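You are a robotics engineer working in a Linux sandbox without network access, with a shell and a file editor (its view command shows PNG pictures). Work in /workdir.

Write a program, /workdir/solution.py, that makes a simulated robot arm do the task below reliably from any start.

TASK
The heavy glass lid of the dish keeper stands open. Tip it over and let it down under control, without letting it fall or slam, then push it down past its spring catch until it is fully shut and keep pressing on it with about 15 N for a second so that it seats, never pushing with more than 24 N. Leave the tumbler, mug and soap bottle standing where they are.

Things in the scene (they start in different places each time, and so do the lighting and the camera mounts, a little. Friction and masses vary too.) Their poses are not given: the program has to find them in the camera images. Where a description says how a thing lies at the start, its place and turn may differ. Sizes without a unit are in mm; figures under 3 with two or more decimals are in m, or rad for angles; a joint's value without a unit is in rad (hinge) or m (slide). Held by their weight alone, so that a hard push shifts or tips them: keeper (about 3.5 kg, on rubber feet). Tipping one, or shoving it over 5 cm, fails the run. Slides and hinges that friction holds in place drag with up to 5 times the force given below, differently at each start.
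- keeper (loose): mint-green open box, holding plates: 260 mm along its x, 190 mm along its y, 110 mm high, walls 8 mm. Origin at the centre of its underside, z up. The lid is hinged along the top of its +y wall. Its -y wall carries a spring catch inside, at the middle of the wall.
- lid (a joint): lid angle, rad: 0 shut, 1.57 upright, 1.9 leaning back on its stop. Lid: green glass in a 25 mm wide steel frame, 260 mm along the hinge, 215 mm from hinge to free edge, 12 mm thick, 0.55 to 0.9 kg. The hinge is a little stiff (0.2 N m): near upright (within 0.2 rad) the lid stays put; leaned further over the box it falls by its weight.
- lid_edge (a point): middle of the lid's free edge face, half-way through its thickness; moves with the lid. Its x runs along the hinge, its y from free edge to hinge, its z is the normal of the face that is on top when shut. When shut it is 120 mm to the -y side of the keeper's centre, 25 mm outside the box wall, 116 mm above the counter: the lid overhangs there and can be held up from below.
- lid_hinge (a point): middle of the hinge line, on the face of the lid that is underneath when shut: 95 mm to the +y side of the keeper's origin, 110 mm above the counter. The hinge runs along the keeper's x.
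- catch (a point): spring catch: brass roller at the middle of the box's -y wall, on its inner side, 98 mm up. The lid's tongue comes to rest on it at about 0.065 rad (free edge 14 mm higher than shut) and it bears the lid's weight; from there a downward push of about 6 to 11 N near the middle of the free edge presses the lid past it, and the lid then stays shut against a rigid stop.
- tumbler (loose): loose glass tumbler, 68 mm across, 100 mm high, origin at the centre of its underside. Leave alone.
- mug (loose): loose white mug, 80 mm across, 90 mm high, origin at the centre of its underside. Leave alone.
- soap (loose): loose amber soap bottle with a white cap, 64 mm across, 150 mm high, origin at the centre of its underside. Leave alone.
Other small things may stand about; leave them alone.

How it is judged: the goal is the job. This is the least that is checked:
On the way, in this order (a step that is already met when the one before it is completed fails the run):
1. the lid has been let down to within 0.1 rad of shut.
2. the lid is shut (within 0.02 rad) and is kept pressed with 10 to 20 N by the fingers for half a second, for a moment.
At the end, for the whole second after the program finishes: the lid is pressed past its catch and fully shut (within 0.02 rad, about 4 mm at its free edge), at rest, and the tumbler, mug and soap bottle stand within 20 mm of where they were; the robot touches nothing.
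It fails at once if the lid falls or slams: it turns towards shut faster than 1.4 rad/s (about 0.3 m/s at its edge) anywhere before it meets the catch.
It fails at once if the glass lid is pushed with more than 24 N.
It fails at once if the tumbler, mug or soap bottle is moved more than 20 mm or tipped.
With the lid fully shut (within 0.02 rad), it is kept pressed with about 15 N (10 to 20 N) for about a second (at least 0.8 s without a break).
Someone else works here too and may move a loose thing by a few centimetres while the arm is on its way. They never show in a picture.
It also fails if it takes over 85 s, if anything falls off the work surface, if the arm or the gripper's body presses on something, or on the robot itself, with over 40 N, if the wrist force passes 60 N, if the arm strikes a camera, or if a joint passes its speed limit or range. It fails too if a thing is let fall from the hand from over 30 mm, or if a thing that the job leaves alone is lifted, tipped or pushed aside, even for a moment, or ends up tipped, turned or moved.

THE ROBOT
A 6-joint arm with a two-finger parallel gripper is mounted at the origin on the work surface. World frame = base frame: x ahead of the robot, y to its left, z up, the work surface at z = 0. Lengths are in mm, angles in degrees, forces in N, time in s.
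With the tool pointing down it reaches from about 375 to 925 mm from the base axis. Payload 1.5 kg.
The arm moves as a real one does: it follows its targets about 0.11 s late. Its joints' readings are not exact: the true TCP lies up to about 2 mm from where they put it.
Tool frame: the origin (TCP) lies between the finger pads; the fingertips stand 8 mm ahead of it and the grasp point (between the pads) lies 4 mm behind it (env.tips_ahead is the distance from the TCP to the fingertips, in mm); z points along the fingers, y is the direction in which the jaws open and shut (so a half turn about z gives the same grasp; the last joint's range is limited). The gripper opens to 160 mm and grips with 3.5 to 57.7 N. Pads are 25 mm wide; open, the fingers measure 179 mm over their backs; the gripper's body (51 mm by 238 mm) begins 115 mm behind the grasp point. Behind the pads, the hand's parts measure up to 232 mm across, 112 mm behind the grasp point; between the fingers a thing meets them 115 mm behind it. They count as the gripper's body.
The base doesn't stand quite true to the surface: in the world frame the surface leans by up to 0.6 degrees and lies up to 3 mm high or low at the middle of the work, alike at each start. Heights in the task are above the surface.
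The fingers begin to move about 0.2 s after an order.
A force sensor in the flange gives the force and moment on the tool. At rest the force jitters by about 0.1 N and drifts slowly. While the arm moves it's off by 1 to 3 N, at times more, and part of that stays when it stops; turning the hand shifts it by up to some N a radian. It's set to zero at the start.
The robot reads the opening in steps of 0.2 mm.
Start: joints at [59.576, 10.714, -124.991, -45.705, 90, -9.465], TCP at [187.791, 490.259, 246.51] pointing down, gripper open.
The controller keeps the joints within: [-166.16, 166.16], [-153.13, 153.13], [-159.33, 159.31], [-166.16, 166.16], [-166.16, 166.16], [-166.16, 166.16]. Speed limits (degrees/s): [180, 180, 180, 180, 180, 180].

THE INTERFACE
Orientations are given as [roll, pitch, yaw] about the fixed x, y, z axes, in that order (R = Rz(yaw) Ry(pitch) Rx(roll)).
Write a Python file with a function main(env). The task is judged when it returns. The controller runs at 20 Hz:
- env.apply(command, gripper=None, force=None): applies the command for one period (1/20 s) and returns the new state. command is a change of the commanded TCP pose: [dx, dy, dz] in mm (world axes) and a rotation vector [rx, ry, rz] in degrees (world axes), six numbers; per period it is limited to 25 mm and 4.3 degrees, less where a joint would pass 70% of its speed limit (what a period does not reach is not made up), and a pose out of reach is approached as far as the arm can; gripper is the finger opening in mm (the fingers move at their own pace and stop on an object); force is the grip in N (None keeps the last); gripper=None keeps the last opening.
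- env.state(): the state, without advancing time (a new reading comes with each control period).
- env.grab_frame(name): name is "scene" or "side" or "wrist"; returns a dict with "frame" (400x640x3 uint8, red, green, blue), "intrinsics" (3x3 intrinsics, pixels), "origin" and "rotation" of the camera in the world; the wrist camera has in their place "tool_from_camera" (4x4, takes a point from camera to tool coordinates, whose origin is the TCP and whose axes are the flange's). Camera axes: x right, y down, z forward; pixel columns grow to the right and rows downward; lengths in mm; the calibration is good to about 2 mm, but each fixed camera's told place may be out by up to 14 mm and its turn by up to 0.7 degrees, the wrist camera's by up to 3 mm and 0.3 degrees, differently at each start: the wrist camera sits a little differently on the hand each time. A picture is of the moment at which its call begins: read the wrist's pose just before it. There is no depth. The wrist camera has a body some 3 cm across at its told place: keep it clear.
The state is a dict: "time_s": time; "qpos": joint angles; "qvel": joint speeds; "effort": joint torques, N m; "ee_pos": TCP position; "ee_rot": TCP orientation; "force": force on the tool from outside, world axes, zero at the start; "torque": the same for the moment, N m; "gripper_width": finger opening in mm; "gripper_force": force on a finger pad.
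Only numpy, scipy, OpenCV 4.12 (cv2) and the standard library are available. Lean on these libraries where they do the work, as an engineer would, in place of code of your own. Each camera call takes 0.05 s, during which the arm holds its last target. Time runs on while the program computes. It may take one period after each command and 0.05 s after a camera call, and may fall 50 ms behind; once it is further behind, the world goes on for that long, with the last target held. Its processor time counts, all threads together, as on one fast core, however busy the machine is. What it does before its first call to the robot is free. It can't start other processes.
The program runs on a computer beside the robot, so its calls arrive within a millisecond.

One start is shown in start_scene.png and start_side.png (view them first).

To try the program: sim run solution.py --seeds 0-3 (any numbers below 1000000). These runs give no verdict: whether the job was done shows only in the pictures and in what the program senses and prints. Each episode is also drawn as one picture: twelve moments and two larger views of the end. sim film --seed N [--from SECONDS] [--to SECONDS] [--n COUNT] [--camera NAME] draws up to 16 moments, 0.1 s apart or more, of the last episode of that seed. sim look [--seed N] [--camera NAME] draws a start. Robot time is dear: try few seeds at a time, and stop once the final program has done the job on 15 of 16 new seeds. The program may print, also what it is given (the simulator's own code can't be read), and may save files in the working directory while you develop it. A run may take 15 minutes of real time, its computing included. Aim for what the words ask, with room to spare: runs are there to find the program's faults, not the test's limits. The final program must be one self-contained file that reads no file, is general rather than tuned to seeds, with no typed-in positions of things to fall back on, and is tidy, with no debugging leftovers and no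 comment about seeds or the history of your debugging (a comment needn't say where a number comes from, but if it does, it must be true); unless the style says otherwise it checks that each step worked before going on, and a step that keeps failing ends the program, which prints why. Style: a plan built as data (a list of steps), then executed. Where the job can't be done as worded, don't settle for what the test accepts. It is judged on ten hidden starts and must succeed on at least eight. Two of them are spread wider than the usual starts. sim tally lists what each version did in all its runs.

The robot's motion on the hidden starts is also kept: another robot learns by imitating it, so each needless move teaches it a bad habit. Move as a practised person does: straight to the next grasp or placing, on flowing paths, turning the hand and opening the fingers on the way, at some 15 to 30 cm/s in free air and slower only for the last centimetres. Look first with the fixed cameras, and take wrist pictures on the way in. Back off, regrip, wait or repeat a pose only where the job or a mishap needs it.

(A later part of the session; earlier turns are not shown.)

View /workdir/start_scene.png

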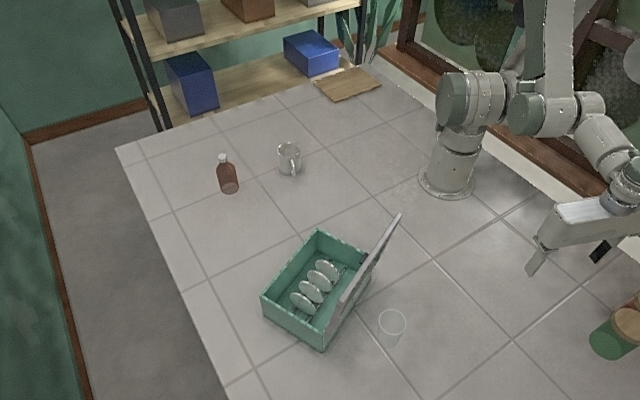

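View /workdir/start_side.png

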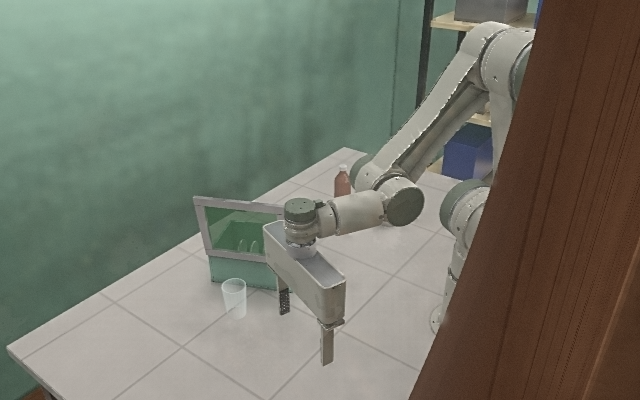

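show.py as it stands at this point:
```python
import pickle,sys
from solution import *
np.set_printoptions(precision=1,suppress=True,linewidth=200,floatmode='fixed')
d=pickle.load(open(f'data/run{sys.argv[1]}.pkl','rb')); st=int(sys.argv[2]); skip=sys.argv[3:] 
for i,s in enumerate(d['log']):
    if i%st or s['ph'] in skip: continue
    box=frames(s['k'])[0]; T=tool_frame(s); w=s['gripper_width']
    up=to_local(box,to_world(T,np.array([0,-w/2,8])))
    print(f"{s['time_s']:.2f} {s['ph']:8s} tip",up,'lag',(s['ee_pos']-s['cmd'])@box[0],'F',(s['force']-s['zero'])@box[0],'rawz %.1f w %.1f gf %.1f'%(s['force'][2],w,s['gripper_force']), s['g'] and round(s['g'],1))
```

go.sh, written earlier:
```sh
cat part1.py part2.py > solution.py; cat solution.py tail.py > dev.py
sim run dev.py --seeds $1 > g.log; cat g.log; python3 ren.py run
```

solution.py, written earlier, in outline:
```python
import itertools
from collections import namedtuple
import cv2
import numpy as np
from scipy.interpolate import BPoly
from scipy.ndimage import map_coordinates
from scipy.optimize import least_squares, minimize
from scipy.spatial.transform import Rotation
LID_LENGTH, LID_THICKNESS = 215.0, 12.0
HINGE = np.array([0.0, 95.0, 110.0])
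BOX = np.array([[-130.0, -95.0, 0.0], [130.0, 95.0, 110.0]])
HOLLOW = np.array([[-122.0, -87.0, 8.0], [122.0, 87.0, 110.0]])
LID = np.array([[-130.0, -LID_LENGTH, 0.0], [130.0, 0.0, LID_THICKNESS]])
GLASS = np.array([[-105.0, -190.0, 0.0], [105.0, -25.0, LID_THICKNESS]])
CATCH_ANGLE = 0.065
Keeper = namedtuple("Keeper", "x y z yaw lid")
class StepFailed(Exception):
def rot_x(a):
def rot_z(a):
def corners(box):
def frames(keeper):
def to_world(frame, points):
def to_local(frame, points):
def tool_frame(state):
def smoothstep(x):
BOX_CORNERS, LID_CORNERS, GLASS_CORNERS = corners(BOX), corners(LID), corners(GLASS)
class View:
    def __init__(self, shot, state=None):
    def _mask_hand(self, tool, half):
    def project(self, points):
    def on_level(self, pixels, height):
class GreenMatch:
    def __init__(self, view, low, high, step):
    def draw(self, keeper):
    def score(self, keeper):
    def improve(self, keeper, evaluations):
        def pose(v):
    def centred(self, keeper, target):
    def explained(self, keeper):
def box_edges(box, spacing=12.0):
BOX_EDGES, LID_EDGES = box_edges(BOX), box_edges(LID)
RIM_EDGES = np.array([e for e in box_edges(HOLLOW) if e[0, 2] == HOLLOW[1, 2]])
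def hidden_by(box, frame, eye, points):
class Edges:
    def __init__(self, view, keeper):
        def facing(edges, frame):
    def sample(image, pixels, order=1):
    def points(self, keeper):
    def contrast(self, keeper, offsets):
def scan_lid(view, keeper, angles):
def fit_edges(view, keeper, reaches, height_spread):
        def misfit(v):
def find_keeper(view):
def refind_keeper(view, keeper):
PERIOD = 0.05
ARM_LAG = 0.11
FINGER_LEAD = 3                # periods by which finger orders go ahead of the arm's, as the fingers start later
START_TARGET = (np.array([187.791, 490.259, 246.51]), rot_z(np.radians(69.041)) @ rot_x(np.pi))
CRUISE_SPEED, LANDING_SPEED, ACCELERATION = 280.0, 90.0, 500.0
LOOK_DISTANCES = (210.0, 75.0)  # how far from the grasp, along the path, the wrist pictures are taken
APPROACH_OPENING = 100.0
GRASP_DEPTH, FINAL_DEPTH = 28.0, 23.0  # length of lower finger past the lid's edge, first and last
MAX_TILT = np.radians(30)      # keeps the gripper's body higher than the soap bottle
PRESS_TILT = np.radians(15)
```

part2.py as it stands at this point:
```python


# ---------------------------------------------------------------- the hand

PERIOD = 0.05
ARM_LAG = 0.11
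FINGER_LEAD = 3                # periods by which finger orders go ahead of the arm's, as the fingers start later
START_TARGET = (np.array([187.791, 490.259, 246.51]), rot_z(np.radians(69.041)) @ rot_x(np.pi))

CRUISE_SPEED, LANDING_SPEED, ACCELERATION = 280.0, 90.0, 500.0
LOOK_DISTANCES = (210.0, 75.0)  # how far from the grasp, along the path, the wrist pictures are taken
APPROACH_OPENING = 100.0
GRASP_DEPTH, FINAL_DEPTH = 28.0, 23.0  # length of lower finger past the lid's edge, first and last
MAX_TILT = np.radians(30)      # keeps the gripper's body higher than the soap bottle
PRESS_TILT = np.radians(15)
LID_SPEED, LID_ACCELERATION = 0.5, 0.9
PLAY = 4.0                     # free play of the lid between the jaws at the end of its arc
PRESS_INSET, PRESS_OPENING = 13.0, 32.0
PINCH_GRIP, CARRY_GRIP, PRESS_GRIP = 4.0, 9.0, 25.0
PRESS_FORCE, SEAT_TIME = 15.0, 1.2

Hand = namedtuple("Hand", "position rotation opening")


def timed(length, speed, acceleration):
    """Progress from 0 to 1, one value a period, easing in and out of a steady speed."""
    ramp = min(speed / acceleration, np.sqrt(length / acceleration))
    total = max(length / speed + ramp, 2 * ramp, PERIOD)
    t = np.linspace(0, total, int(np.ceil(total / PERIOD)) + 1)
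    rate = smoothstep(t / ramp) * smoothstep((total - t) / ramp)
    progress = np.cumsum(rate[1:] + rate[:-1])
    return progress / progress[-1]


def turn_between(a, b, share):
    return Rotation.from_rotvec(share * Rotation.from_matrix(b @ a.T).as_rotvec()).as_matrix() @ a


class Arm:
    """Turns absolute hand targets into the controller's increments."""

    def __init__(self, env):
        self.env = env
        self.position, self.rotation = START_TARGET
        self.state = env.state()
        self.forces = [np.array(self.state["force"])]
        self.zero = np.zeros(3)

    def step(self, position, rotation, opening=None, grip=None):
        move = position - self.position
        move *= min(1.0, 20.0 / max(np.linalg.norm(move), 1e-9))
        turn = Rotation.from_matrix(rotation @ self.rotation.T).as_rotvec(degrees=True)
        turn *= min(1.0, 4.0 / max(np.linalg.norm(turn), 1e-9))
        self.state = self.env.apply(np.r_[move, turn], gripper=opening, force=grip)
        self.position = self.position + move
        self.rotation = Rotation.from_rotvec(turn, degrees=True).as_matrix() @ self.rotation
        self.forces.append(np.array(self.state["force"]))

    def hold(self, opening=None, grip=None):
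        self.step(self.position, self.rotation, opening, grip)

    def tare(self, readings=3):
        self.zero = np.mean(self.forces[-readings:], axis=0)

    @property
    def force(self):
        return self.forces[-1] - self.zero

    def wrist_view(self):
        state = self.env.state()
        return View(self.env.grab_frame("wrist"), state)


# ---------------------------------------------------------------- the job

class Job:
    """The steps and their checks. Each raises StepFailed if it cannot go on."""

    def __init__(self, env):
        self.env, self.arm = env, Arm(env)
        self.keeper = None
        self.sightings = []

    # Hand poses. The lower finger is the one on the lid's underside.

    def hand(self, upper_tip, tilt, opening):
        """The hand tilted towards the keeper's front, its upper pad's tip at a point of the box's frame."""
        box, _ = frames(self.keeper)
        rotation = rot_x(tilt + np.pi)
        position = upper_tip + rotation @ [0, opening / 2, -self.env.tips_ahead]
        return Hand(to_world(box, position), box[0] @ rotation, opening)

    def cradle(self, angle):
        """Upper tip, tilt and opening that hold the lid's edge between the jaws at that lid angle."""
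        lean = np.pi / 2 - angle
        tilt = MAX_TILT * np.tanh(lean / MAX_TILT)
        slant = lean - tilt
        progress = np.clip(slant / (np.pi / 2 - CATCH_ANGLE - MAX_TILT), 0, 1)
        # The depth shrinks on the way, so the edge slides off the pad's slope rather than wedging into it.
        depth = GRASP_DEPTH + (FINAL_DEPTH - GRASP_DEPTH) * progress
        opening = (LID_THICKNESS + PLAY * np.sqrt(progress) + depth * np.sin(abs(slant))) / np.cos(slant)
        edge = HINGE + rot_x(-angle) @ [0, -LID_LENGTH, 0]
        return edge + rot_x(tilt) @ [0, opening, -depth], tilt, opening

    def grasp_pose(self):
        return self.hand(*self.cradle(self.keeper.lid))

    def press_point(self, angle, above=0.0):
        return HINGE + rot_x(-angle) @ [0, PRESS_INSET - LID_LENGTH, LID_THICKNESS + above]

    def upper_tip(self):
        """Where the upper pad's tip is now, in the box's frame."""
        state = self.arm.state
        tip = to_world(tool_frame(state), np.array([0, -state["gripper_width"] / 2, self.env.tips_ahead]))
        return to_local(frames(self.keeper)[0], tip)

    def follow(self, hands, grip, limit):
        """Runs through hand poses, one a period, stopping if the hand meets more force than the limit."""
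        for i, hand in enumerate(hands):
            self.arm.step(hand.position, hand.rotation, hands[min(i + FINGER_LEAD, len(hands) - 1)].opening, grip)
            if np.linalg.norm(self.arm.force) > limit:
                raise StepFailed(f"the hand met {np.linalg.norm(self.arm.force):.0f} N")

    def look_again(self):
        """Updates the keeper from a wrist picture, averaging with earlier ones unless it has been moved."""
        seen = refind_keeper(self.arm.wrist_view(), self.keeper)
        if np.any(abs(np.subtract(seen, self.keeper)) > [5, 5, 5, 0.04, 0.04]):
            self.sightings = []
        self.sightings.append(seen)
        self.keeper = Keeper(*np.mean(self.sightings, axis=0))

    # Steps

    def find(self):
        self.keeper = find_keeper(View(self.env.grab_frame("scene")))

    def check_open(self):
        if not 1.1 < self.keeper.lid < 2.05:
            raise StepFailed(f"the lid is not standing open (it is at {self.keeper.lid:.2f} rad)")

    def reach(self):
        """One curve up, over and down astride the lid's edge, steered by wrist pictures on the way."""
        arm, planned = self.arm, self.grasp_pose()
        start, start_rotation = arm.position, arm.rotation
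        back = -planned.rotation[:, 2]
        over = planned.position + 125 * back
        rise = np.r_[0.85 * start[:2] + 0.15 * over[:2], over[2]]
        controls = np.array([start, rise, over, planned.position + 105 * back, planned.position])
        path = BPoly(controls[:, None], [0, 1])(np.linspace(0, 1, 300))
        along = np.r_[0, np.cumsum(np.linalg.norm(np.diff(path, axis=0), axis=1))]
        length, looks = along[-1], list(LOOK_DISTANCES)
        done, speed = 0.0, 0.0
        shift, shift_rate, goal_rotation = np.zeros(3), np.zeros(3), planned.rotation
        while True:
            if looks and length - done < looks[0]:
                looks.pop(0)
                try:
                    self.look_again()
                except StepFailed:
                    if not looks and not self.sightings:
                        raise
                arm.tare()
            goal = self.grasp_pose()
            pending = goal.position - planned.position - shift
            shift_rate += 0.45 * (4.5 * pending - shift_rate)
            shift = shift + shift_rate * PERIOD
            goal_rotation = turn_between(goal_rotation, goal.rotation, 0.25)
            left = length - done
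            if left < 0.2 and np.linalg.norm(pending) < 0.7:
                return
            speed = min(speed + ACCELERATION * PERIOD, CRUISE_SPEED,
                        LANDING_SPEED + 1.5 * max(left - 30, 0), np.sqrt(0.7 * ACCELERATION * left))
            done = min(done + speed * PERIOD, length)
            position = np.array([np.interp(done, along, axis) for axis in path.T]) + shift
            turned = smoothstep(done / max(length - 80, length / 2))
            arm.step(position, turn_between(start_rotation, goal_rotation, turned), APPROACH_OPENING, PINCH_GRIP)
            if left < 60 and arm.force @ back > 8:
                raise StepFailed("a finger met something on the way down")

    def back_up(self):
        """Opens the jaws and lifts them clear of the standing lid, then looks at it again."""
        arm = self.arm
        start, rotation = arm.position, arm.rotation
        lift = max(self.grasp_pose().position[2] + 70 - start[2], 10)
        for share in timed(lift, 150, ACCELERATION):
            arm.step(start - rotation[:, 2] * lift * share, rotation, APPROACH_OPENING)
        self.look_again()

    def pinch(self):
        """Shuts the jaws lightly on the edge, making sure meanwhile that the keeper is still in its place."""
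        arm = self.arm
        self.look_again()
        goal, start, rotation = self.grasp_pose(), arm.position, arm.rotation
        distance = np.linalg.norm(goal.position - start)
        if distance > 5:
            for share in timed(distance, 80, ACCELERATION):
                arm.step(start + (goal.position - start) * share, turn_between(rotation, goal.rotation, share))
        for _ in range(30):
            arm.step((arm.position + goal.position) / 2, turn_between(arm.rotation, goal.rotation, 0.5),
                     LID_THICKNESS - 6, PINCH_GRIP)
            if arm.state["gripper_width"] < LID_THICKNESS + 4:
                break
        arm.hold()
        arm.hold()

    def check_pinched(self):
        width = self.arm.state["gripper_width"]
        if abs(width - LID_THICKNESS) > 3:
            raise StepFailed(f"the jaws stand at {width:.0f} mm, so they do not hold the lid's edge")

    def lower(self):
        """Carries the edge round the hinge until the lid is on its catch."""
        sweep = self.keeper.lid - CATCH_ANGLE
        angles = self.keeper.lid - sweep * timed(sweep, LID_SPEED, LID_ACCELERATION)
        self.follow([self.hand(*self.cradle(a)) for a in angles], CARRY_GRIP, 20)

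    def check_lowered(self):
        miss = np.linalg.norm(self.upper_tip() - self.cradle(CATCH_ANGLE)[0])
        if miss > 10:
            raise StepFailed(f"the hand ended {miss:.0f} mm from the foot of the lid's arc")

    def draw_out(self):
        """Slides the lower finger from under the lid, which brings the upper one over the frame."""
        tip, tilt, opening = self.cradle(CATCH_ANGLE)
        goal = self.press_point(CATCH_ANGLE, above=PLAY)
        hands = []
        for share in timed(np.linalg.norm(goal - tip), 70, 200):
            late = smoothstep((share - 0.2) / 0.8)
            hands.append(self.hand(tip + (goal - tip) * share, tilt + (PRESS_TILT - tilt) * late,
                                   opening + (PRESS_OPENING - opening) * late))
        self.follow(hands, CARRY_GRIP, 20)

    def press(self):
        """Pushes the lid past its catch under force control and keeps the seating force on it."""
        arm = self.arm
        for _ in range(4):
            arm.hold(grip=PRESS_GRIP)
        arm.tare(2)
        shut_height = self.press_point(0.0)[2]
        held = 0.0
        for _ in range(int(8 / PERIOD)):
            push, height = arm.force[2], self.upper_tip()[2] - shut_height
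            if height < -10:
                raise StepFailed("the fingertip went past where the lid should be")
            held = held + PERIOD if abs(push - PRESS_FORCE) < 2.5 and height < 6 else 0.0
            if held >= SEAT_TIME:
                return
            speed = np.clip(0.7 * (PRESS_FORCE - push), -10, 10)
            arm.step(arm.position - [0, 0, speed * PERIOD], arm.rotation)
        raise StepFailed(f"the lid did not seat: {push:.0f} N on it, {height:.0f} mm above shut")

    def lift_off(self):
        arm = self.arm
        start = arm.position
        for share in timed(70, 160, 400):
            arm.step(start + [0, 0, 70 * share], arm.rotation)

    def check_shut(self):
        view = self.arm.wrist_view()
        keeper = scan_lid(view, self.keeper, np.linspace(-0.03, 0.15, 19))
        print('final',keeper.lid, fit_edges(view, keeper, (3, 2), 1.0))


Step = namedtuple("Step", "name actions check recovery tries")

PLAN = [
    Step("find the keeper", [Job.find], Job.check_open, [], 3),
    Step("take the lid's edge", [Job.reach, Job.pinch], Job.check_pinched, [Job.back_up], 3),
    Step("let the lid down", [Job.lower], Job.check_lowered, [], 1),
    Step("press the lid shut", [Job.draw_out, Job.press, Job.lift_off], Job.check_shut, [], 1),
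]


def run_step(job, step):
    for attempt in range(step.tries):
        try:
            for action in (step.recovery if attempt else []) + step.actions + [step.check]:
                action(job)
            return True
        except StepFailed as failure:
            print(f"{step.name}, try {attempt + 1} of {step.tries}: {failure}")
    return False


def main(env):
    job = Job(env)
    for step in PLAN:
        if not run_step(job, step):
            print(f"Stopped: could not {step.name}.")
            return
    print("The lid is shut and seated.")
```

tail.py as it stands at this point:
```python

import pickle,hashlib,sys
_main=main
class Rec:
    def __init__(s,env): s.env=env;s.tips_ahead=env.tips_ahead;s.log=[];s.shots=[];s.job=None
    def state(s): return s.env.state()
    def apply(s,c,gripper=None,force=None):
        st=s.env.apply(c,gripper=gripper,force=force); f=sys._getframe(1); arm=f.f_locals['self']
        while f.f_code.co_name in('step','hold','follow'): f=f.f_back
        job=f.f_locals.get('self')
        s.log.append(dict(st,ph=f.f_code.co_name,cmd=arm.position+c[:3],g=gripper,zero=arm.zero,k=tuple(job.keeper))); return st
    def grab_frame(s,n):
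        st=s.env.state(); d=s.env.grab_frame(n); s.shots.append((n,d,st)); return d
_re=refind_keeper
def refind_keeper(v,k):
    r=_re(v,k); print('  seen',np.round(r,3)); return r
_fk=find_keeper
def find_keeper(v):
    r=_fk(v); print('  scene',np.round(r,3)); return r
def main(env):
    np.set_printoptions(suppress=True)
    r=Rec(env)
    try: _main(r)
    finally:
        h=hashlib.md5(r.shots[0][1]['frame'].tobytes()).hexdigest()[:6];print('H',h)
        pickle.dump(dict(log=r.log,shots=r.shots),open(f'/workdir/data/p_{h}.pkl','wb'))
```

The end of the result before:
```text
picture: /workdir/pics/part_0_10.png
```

```bash
cd /workdir; python3 - <<'E'
s=open('part2.py').read()
def rep(a,b):
    global s
    assert s.count(a)==1,a
    s=s.replace(a,b)
def between(a,b,new):
    global s
    i=s.index(a);j=s.index(b,i);s=s[:i]+new+s[j:]
rep("ARM_LAG = 0.11\n","")
rep("(210.0, 75.0)","(170.0, 55.0)")
rep("APPROACH_OPENING = 100.0","APPROACH_OPENING, PINCH_OPENING = 110.0, 8.0")
rep("4.0, 9.0, 25.0","4.0, 6.0, 25.0")
rep("PRESS_FORCE, SEAT_TIME = 15.0, 1.2","CATCH_FORCE, SEAT_FORCE, SEAT_TIME = 18.0, 15.0, 1.15\nSHUT_BELOW = 8.0               # fingertip height that tells a shut lid (0) from one on its catch (14)")
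rep("PRESS_INSET, PRESS_OPENING = 13.0, 32.0","PRESS_INSET, PRESS_HOVER, PRESS_OPENING = 13.0, 6.0, 32.0")
rep('''Hand = namedtuple(''','''SHOULDER_HEIGHT, UPPER_ARM, FOREARM, WRIST_LINK, WRIST_OFFSET, TOOL_LENGTH = 339.6, 420.5, 333.9, 206.5, 86.3, 267.2
MAX_ELBOW = np.radians(150)

Hand = namedtuple(''')
rep('''class Arm:''','''def elbow_bend(hand):
    """How far the elbow must fold for the hand to take that pose."""
    pointing = hand.rotation[:, 2]
    wrist = hand.position - TOOL_LENGTH * pointing
    plane = rot_z(np.arctan2(wrist[1], wrist[0]) - np.arcsin(min(WRIST_OFFSET / np.hypot(*wrist[:2]), 1)))
    link = np.cross(pointing, plane[:, 1])
    out, _, up = (wrist - WRIST_LINK * link / np.linalg.norm(link)) @ plane
    span = np.hypot(out, up - SHOULDER_HEIGHT)
    return np.arccos(np.clip((span ** 2 - UPPER_ARM ** 2 - FOREARM ** 2) / (2 * UPPER_ARM * FOREARM), -1, 1))


class Arm:''')
rep("        self.sightings = []\n\n    # Hand","        self.sightings = []\n        self.grasp_offset = 0.0\n\n    # Hand")
rep("[0, -LID_LENGTH, 0]\n","[self.grasp_offset, -LID_LENGTH, 0]\n")
rep('''View(self.env.grab_frame("scene")))
''','''View(self.env.grab_frame("scene")))

    def choose_grasp(self):
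        """The middle of the edge, or further from the robot if the elbow would fold too far there."""
        outwards = np.sign(frames(self.keeper)[0][0][:2, 0] @ self.keeper[:2])
        for self.grasp_offset in outwards * np.array([0, 30, 60, 90]):
            if elbow_bend(self.hand(*self.cradle(CATCH_ANGLE))) < MAX_ELBOW:
                return
''')
rep("[Job.find]","[Job.find, Job.choose_grasp]")
between("            left = length - done\n","    def back_up",'''            left, astray = length - done, np.linalg.norm(pending)
            if left < 0.2 and astray < 1.5:
                return
            landing = LANDING_SPEED * (1 - 0.8 * smoothstep((astray - 8) / 20))
            speed = min(speed + ACCELERATION * PERIOD, CRUISE_SPEED,
                        landing + 1.8 * max(left - LOOK_DISTANCES[-1], 0), np.sqrt(0.7 * ACCELERATION * left))
            done = min(done + speed * PERIOD, length)
            position = np.array([np.interp(done, along, axis) for axis in path.T]) + shift
            turned = smoothstep(done / max(length - 80, length / 2))
            astride = left < GRASP_DEPTH + 4 and astray < 5
            arm.step(position, turn_between(start_rotation, goal_rotation, turned),
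                     PINCH_OPENING if astride else APPROACH_OPENING, PINCH_GRIP)
            if not looks and arm.force @ back > 8:
                raise StepFailed("a finger met something on the way down")

''')
between("    def pinch","    def check_pinched",'''    def pinch(self):
        """Lets the jaws shut lightly on the edge, making sure meanwhile that the keeper is still in its place."""
        arm = self.arm
        self.look_again()
        goal = self.grasp_pose()
        if np.linalg.norm(goal.position - arm.position) > 10:
            raise StepFailed("the keeper has been moved")
        for _ in range(30):
            width = arm.state["gripper_width"]
            arm.step((arm.position + goal.position) / 2, turn_between(arm.rotation, goal.rotation, 0.5),
                     PINCH_OPENING, PINCH_GRIP)
            if width < LID_THICKNESS + 3 and width - arm.state["gripper_width"] < 1:
                return

''')
rep('''        width = self.arm.state["gripper_width"]
        if abs(width - LID_THICKNESS) > 3:''','''        width = self.arm.state["gripper_width"]
        if abs(width - LID_THICKNESS) > 2.5:''')
between("    def check_lowered","    def draw_out",'''    def check_lowered(self):
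        angle = self.lid_angle_near(CATCH_ANGLE)
        if angle > 0.15:
            raise StepFailed(f"the lid is still {angle:.2f} rad open")

''')
rep('''    # Steps
''','''    def lid_angle_near(self, expected):
        """The angle of the nearly shut lid, from a wrist picture."""
        seen, agreement = fit_edges(self.arm.wrist_view(), self.keeper._replace(lid=expected), (8, 5, 3, 2), 1.0)
        print('   lid',np.round(seen,3),round(agreement,2))
        return 0*seen.lid

    # Steps
''')
between("    def draw_out","Step = named",'''    def draw_out(self):
        """Slides the lower finger from under the lid, which brings the upper one over the middle of the frame."""
        tip, tilt, opening = self.cradle(CATCH_ANGLE)
        travel = self.press_point(CATCH_ANGLE, PRESS_HOVER) - tip
        hands = []
        for share in timed(np.linalg.norm(travel), 70, 300):
            late = smoothstep((share - 0.2) / 0.8)
            hands.append(self.hand(tip + travel * [late, share, share], tilt + (PRESS_TILT - tilt) * late,
                                   opening + (PRESS_OPENING - opening) * late))
        self.follow(hands, CARRY_GRIP, 20)
        for _ in range(3):
            self.arm.hold(grip=PRESS_GRIP)

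    def check_poised(self):
        miss = np.linalg.norm(self.upper_tip() - self.press_point(CATCH_ANGLE, PRESS_HOVER))
        if miss > 8:
            raise StepFailed(f"the fingertip is {miss:.0f} mm from its place over the frame")

    def poise_again(self):
        goal = self.hand(self.press_point(CATCH_ANGLE, PRESS_HOVER + 3), PRESS_TILT, PRESS_OPENING)
        self.arm.move(goal.position, goal.rotation, 80)
        for _ in range(5):
            self.arm.hold()

    def press(self):
        """Pushes the lid past its catch under force control and keeps the seating force on it."""
        arm = self.arm
        if arm.state["gripper_force"] < 0.2:
            arm.tare(2)
        held = 0.0
        for _ in range(int(8 / PERIOD)):
            force, height = arm.force, self.upper_tip()[2] - self.press_point(0.0)[2]
            if height < -10:
                raise StepFailed("the fingertip went past where the lid should be")
            shut = height < SHUT_BELOW
            held = held + PERIOD if shut and abs(force[2] - SEAT_FORCE) < 3 else 0.0
            if held >= SEAT_TIME:
                return
            target, top_speed = (SEAT_FORCE, 8) if shut else (CATCH_FORCE, 15)
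            down = np.clip((0.6 if shut else 1.0) * (target - force[2]), -15, top_speed)
            # Giving way sideways keeps friction from adding to the load on the lid.
            aside = 1.5 * (force[:2] - force[:2].clip(-1, 1))
            arm.step(arm.position + np.r_[aside, -down] * PERIOD, arm.rotation)
        raise StepFailed(f"the lid did not seat: {force[2]:.0f} N on it, {height:.0f} mm above shut")

    def lift_off(self):
        self.arm.move(self.arm.position + [0, 0, 70], self.arm.rotation, 160)

    def check_shut(self):
        angle = self.lid_angle_near(CATCH_ANGLE / 2)
        if angle > 0.04:
            raise StepFailed(f"the lid stands {angle:.2f} rad open")


''')
rep('''    def hold(self''','''    def move(self, position, rotation, speed, opening=None):
        start, start_rotation = self.position, self.rotation
        for share in timed(max(np.linalg.norm(position - start), 5), speed, ACCELERATION):
            self.step(start + (position - start) * share, turn_between(start_rotation, rotation, share), opening)

    def hold(self''')
between("        start, rotation = arm.position, arm.rotation\n        lift","        self.look_again()",'''        for _ in range(2 * FINGER_LEAD):
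            arm.hold(APPROACH_OPENING)
        lift = max(self.grasp_pose().position[2] + 110 - arm.position[2], 0)
        arm.move(arm.position - arm.rotation[:, 2] * lift, arm.rotation, 150)
''')
rep('''    Step("press the lid shut", [Job.draw_out, Job.press, Job.lift_off], Job.check_shut, [], 1),''','''    Step("draw the finger out", [Job.draw_out], Job.check_poised, [], 1),
    Step("press the lid shut", [Job.press, Job.lift_off], Job.check_shut, [Job.poise_again], 2),''')
open('part2.py','w').write(s)
E
sed -i "s/('step','hold','follow')/('step','hold','follow','move')/" tail.py
cat > summ.py <<'E'
import pickle,sys
from solution import *
for n in sys.argv[1:]:
    L=pickle.load(open(f'data/run{n}.pkl','rb'))['log']
    for s in L:
        s['F']=s['force']-s['zero']; s['tip']=to_local(frames(s['k'])[0],to_world(tool_frame(s),np.array([0,-s['gripper_width']/2,8])))
    ph=lambda p:[s for s in L if s['ph']==p]; mx=lambda l:max([np.linalg.norm(s['F']) for s in l] or [0]); gf=lambda l:max([s['gripper_force'] for s in l] or [0])
    lo,dr,pr=ph('lower'),ph('draw_out'),ph('press')
    if not pr: print(n,'no press');continue
    c=[s for s in pr if s['F'][2]>3][0]; seat=[s for s in pr if s['tip'][2]<pr[-1]['tip'][2]+1]
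    print(n,'T %.1f reach %.1f | pinch F %.1f | lower F %.1f gf(2nd half) %.1f end %.1f| draw F %.1f gf %.1f | catch z %.1f pk %.1f | shut z %.1f (abs %.1f) pk %.1f  Fend'%(L[-1]['time_s'],mx(ph('reach')),mx(ph('pinch')),mx(lo),gf(lo[len(lo)//2:]),lo[-4]['gripper_force'],mx(dr),gf(dr),c['tip'][2],mx([s for s in pr if s['tip'][2]>pr[-1]['tip'][2]+4]),pr[-1]['tip'][2],pr[-1]['tip'][2]+pr[-1]['k'][2],mx(seat)),pr[-1]['F'].round(1),'gf %.1f'%pr[-1]['gripper_force'],'in band %.2f'%(.05*sum(11<s['F'][2] and np.linalg.norm(s['F'])<19 for s in seat)),'after %.1f'%ph('lift_off')[-1]['F'][2],'q3 %.0f'%min(s['qpos'][2] for s in L))
E
bash go.sh 0-3; python3 summ.py 0 1 2 3; python3 show.py 3 2 reach
```

```text
seed 0: ran (14.97 s, 0.12 s of it while the program computed)
  peaks (forces smoothed over 0.04 s; joint_speed as a share of its limit): {'wrist_N': 18.27, 'joint_speed': 0.23}
  printed:
      scene [522.896 -81.639   0.137  -0.791   1.7  ]
      seen [536.362 -73.553  -1.799  -0.793   1.693]
      seen [537.825 -74.936  -0.099  -0.783   1.694]
      seen [537.732 -75.61   -0.246  -0.79    1.7  ]
       lid [541.209 -74.809   1.981  -0.785   0.042] 0.98
       lid [544.448 -73.742   1.79   -0.78   -0.101] 0.73
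    The lid is shut and seated.
    H 8e45bf
seed 1: ran (14.25 s, 0.1 s of it while the program computed)
  peaks (forces smoothed over 0.04 s; joint_speed as a share of its limit): {'wrist_N': 17.9, 'joint_speed': 0.21}
  printed:
      scene [503.755 178.561  -0.273   0.234   1.516]
      seen [494.734 178.59   -0.669   0.233   1.525]
      seen [495.03  176.92   -1.953   0.235   1.537]
      seen [496.192 176.351  -3.572   0.231   1.535]
       lid [493.931 176.943   2.204   0.228   0.073] 0.98
       lid [494.231 179.923  -0.371   0.233  -0.007] 0.89
    The lid is shut and seated.
    H 67d3d9
seed 2: ran (26.6 s, 0.05 s of it while the program computed)
  peaks (forces smoothed over 0.04 s; joint_speed as a share of its limit): {'wrist_N': 25.08, 'joint_speed': 0.21}; upsets: ['keeper was moved 19 mm at 6.5 s']
  printed:
      scene [449.698  16.752  -0.379  -0.313   1.625]
      seen [450.625  -1.357   0.493  -0.308   1.622]
      seen [450.621  -0.983   0.218  -0.305   1.632]
      seen [450.617  -1.039  -0.194  -0.302   1.629]
       lid [448.703  -1.172   0.343  -0.295  -0.004] 0.86
    press the lid shut, try 1 of 2: the lid did not seat: 19 N on it, 3 mm above shut
    press the lid shut, try 2 of 2: the lid did not seat: 10 N on it, 3 mm above shut
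    Stopped: could not press the lid shut.
    H 054a39
seed 3: ran (8.85 s, 0.15 s of it while the program computed)
  peaks (forces smoothed over 0.04 s; joint_speed as a share of its limit): {'wrist_N': 6.03, 'joint_speed': 0.25}; upsets: ['keeper was moved 25 mm at 4.6 s']
  printed:
      scene [464.232 -90.98   -0.181   0.177   1.457]
      seen [463.136 -89.461   2.264   0.177   1.453]
      seen [463.421 -91.066   0.622   0.183   1.467]
      seen [463.578 -90.904   1.36    0.181   1.462]
    let the lid down, try 1 of 1: too few of the keeper's edges show
    Stopped: could not let the lid down.
    H 73f5ed
seed 0 drawn, picture: /workdir/pics/film_31_0.png
seed 1 drawn, picture: /workdir/pics/film_31_1.png
seed 2 drawn, picture: /workdir/pics/film_31_2.png
seed 3 drawn, picture: /workdir/pics/film_31_3.png
4 run
0 T 13.6 reach 10.0 | pinch F 1.5 | lower F 5.9 gf(2nd half) 0.6 end 0.0| draw F 1.8 gf 0.0 | catch z 138.8 pk 17.2 | shut z 126.0 (abs 125.3) pk 19.9  Fend [-1.   1.  15.5] gf 7.8 in band 1.50 after 0.3 q3 -147
1 T 12.9 reach 5.3 | pinch F 4.8 | lower F 8.7 gf(2nd half) 0.7 end 0.6| draw F 3.7 gf 0.0 | catch z 137.9 pk 13.8 | shut z 125.3 (abs 123.3) pk 19.5  Fend [-0.9 -0.8 14.9] gf 7.6 in band 2.10 after 0.2 q3 -130
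4.00 pinch    tip [ -0.0  94.2 298.2] lag [-0.0 -0.0  0.1] F [0.6 0.7 0.3] rawz -0.6 w 27.5 gf 0.0 8.0
4.10 pinch    tip [  0.4  86.5 297.7] lag [ 0.4 -0.1  0.5] F [-0.7  1.2  2.0] rawz 1.1 w 12.1 gf 4.3 8.0
4.20 lower    tip [  0.4  86.5 297.7] lag [ 0.4 -0.0  0.5] F [-0.2  0.6  1.8] rawz 0.9 w 12.1 gf 6.0 12.2
4.30 lower    tip [  0.4  86.5 297.7] lag [0.4 0.9 0.6] F [-0.4  1.0  2.2] rawz 1.2 w 12.1 gf 6.0 12.3
4.40 lower    tip [  0.4  86.5 297.6] lag [0.5 3.8 0.7] F [-0.0  1.6  2.5] rawz 1.6 w 12.1 gf 0.4 12.5
4.50 lower    tip [  0.5  85.7 297.0] lag [0.5 8.1 0.6] F [-1.3  6.1  4.1] rawz 3.2 w 12.3 gf 2.3 12.8
4.60 lower    tip [ -0.1  78.6 296.4] lag [-0.1  8.4  1.0] F [1.1 2.6 1.3] rawz 0.4 w 12.5 gf 0.0 13.2
4.70 lower    tip [ -0.6  69.9 295.1] lag [-0.6  8.7  1.2] F [0.7 2.1 1.2] rawz 0.2 w 12.7 gf 0.0 13.7
4.80 lower    tip [ -0.7  60.6 293.7] lag [-0.7  8.3  1.7] F [ 0.4  1.4 -1.1] rawz -2.1 w 13.1 gf 0.0 14.4
4.90 lower    tip [ -0.7  51.3 291.7] lag [-0.7  7.8  2.1] F [-0.3  1.4 -0.5] rawz -1.4 w 13.7 gf 0.0 15.1
5.00 lower    tip [ -0.8  42.3 289.1] lag [-0.8  7.5  2.4] F [ 0.3  0.4 -0.4] rawz -1.4 w 14.3 gf 0.0 16.0
5.10 lower    tip [ -0.9  33.5 286.1] lag [-0.9  7.3  2.8] F [ 0.1 -0.2  0.1] rawz -0.8 w 14.8 gf 0.0 16.9
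5.20 lower    tip [ -0.9  25.0 282.7] lag [-0.9  7.1  3.2] F [-0.2  0.5 -0.1] rawz -1.0 w 15.6 gf 0.0 17.9
5.30 lower    tip [ -0.6  17.2 279.0] lag [-0.6  7.4  3.8] F [ 0.7  0.6 -0.3] rawz -1.3 w 16.6 gf 0.0 19.1
5.40 lower    tip [ -0.4   9.6 275.0] lag [-0.4  7.6  4.5] F [0.5 1.0 0.7] rawz -0.3 w 17.6 gf 0.0 20.3
5.50 lower    tip [ -0.2   2.1 270.5] lag [-0.2  7.6  5.1] F [ 0.0  0.5 -0.5] rawz -1.4 w 18.8 gf 0.0 21.6
5.60 lower    tip [ -0.1  -5.2 265.5] lag [-0.1  7.5  5.6] F [0.5 0.6 0.0] rawz -0.9 w 20.0 gf 0.0 23.0
5.70 lower    tip [ -0.0 -12.2 260.0] lag [-0.0  7.2  6.1] F [0.2 1.8 0.9] rawz -0.0 w 21.2 gf 0.0 24.5
5.80 lower    tip [ -0.1 -18.8 254.0] lag [-0.1  7.0  6.5] F [ 0.4  0.4 -0.1] rawz -1.1 w 22.6 gf 0.0 26.1
5.90 lower    tip [ -0.4 -24.8 247.6] lag [-0.4  7.0  6.6] F [-0.7  1.6 -0.1] rawz -1.0 w 24.2 gf 0.0 27.8
6.00 lower    tip [ -0.1 -30.9 241.1] lag [-0.1  6.4  7.2] F [-0.6  1.1 -0.2] rawz -1.2 w 25.7 gf 0.0 29.6
6.10 lower    tip [ -0.0 -36.5 234.1] lag [-0.0  5.8  7.6] F [0.5 0.2 0.3] rawz -0.7 w 27.3 gf 0.0 31.6
6.20 lower    tip [  0.0 -41.6 226.8] lag [0.0 5.4 7.9] F [-0.1 -0.3  0.4] rawz -0.5 w 29.1 gf 0.0 33.7
6.30 lower    tip [  0.0 -46.1 219.3] lag [0.0 4.8 8.2] F [0.2 0.6 0.6] rawz -0.3 w 31.1 gf 0.0 35.9
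6.40 lower    tip [  0.1 -50.0 211.5] lag [0.1 4.3 8.4] F [ 0.8  1.3 -0.5] rawz -1.5 w 33.1 gf 0.0 38.4
6.50 lower    tip [  0.4 -53.6 203.7] lag [0.4 3.5 8.9] F [0.0 1.0 0.4] rawz -0.6 w 35.2 gf 0.0 41.0
6.60 lower    tip [  0.9 -56.8 196.0] lag [0.9 2.4 9.5] F [0.8 0.6 1.8] rawz 0.8 w 37.6 gf 0.0 44.0
6.70 lower    tip [  0.5 -58.4 187.3] lag [0.5 2.2 9.3] F [0.3 1.3 0.1] rawz -0.9 w 40.4 gf 0.0 47.3
6.80 lower    tip [  0.3 -59.6 178.7] lag [0.3 1.8 9.2] F [ 0.2  0.4 -0.4] rawz -1.3 w 43.2 gf 0.0 50.9
6.90 lower    tip [  0.3 -60.2 170.3] lag [0.3 1.1 9.3] F [ 0.5  0.6 -0.4] rawz -1.3 w 46.3 gf 0.0 54.9
7.00 lower    tip [  0.2 -59.9 161.9] lag [0.2 0.4 9.2] F [0.7 0.2 0.6] rawz -0.3 w 49.9 gf 0.0 58.6
7.10 lower    tip [  0.1 -58.7 153.6] lag [ 0.1 -0.2  8.2] F [ 0.8  0.4 -0.2] rawz -1.1 w 53.9 gf 0.0 61.5
7.20 lower    tip [ -0.2 -56.8 146.1] lag [-0.2 -0.4  6.1] F [ 0.6  0.4 -0.1] rawz -1.0 w 57.6 gf 0.0 63.1
7.30 lower    tip [ -0.4 -55.0 140.5] lag [-0.5 -0.5  3.6] F [ 0.1  0.5 -0.8] rawz -1.7 w 60.8 gf 0.0 63.6
7.40 lower    tip [ -0.4 -54.0 137.3] lag [-0.5 -0.5  1.6] F [ 0.1  0.6 -0.6] rawz -1.5 w 62.6 gf 0.0 63.7
7.50 lower    tip [ -0.3 -53.5 136.1] lag [-0.3 -0.6  0.4] F [ 0.4  0.3 -0.2] rawz -1.2 w 63.6 gf 0.0 63.7
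Traceback (most recent call last):
  File "/workdir/summ.py", line 11, in <module>
    print(n,'T %.1f reach %.1f | pinch F %.1f | lower F %.1f gf(2nd half) %.1f end %.1f| draw F %.1f gf %.1f | catch z %.1f pk %.1f | shut z %.1f (abs %.1f) pk %.1f  Fend'%(L[-1]['time_s'],mx(ph('reach')),mx(ph('pinch')),mx(lo),gf(lo[len(lo)//2:]),lo[-4]['gripper_force'],mx(dr),gf(dr),c['tip'][2],mx([s for s in pr if s['tip'][2]>pr[-1]['tip'][2]+4]),pr[-1]['tip'][2],pr[-1]['tip'][2]+pr[-1]['k'][2],mx(seat)),pr[-1]['F'].round(1),'gf %.1f'%pr[-1]['gripper_force'],'in band %.2f'%(.05*sum(11<s['F'][2] and np.linalg.norm(s['F'])<19 for s in seat)),'after %.1f'%ph('lift_off')[-1]['F'][2],'q3 %.0f'%min(s['qpos'][2] for s in L))
                                                                                                                                                                                                                                                                                                                                                                                                                                                                                                                                                                                  ~~~~~~~~~~~~~~^^^^
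IndexError: list index out of range
```

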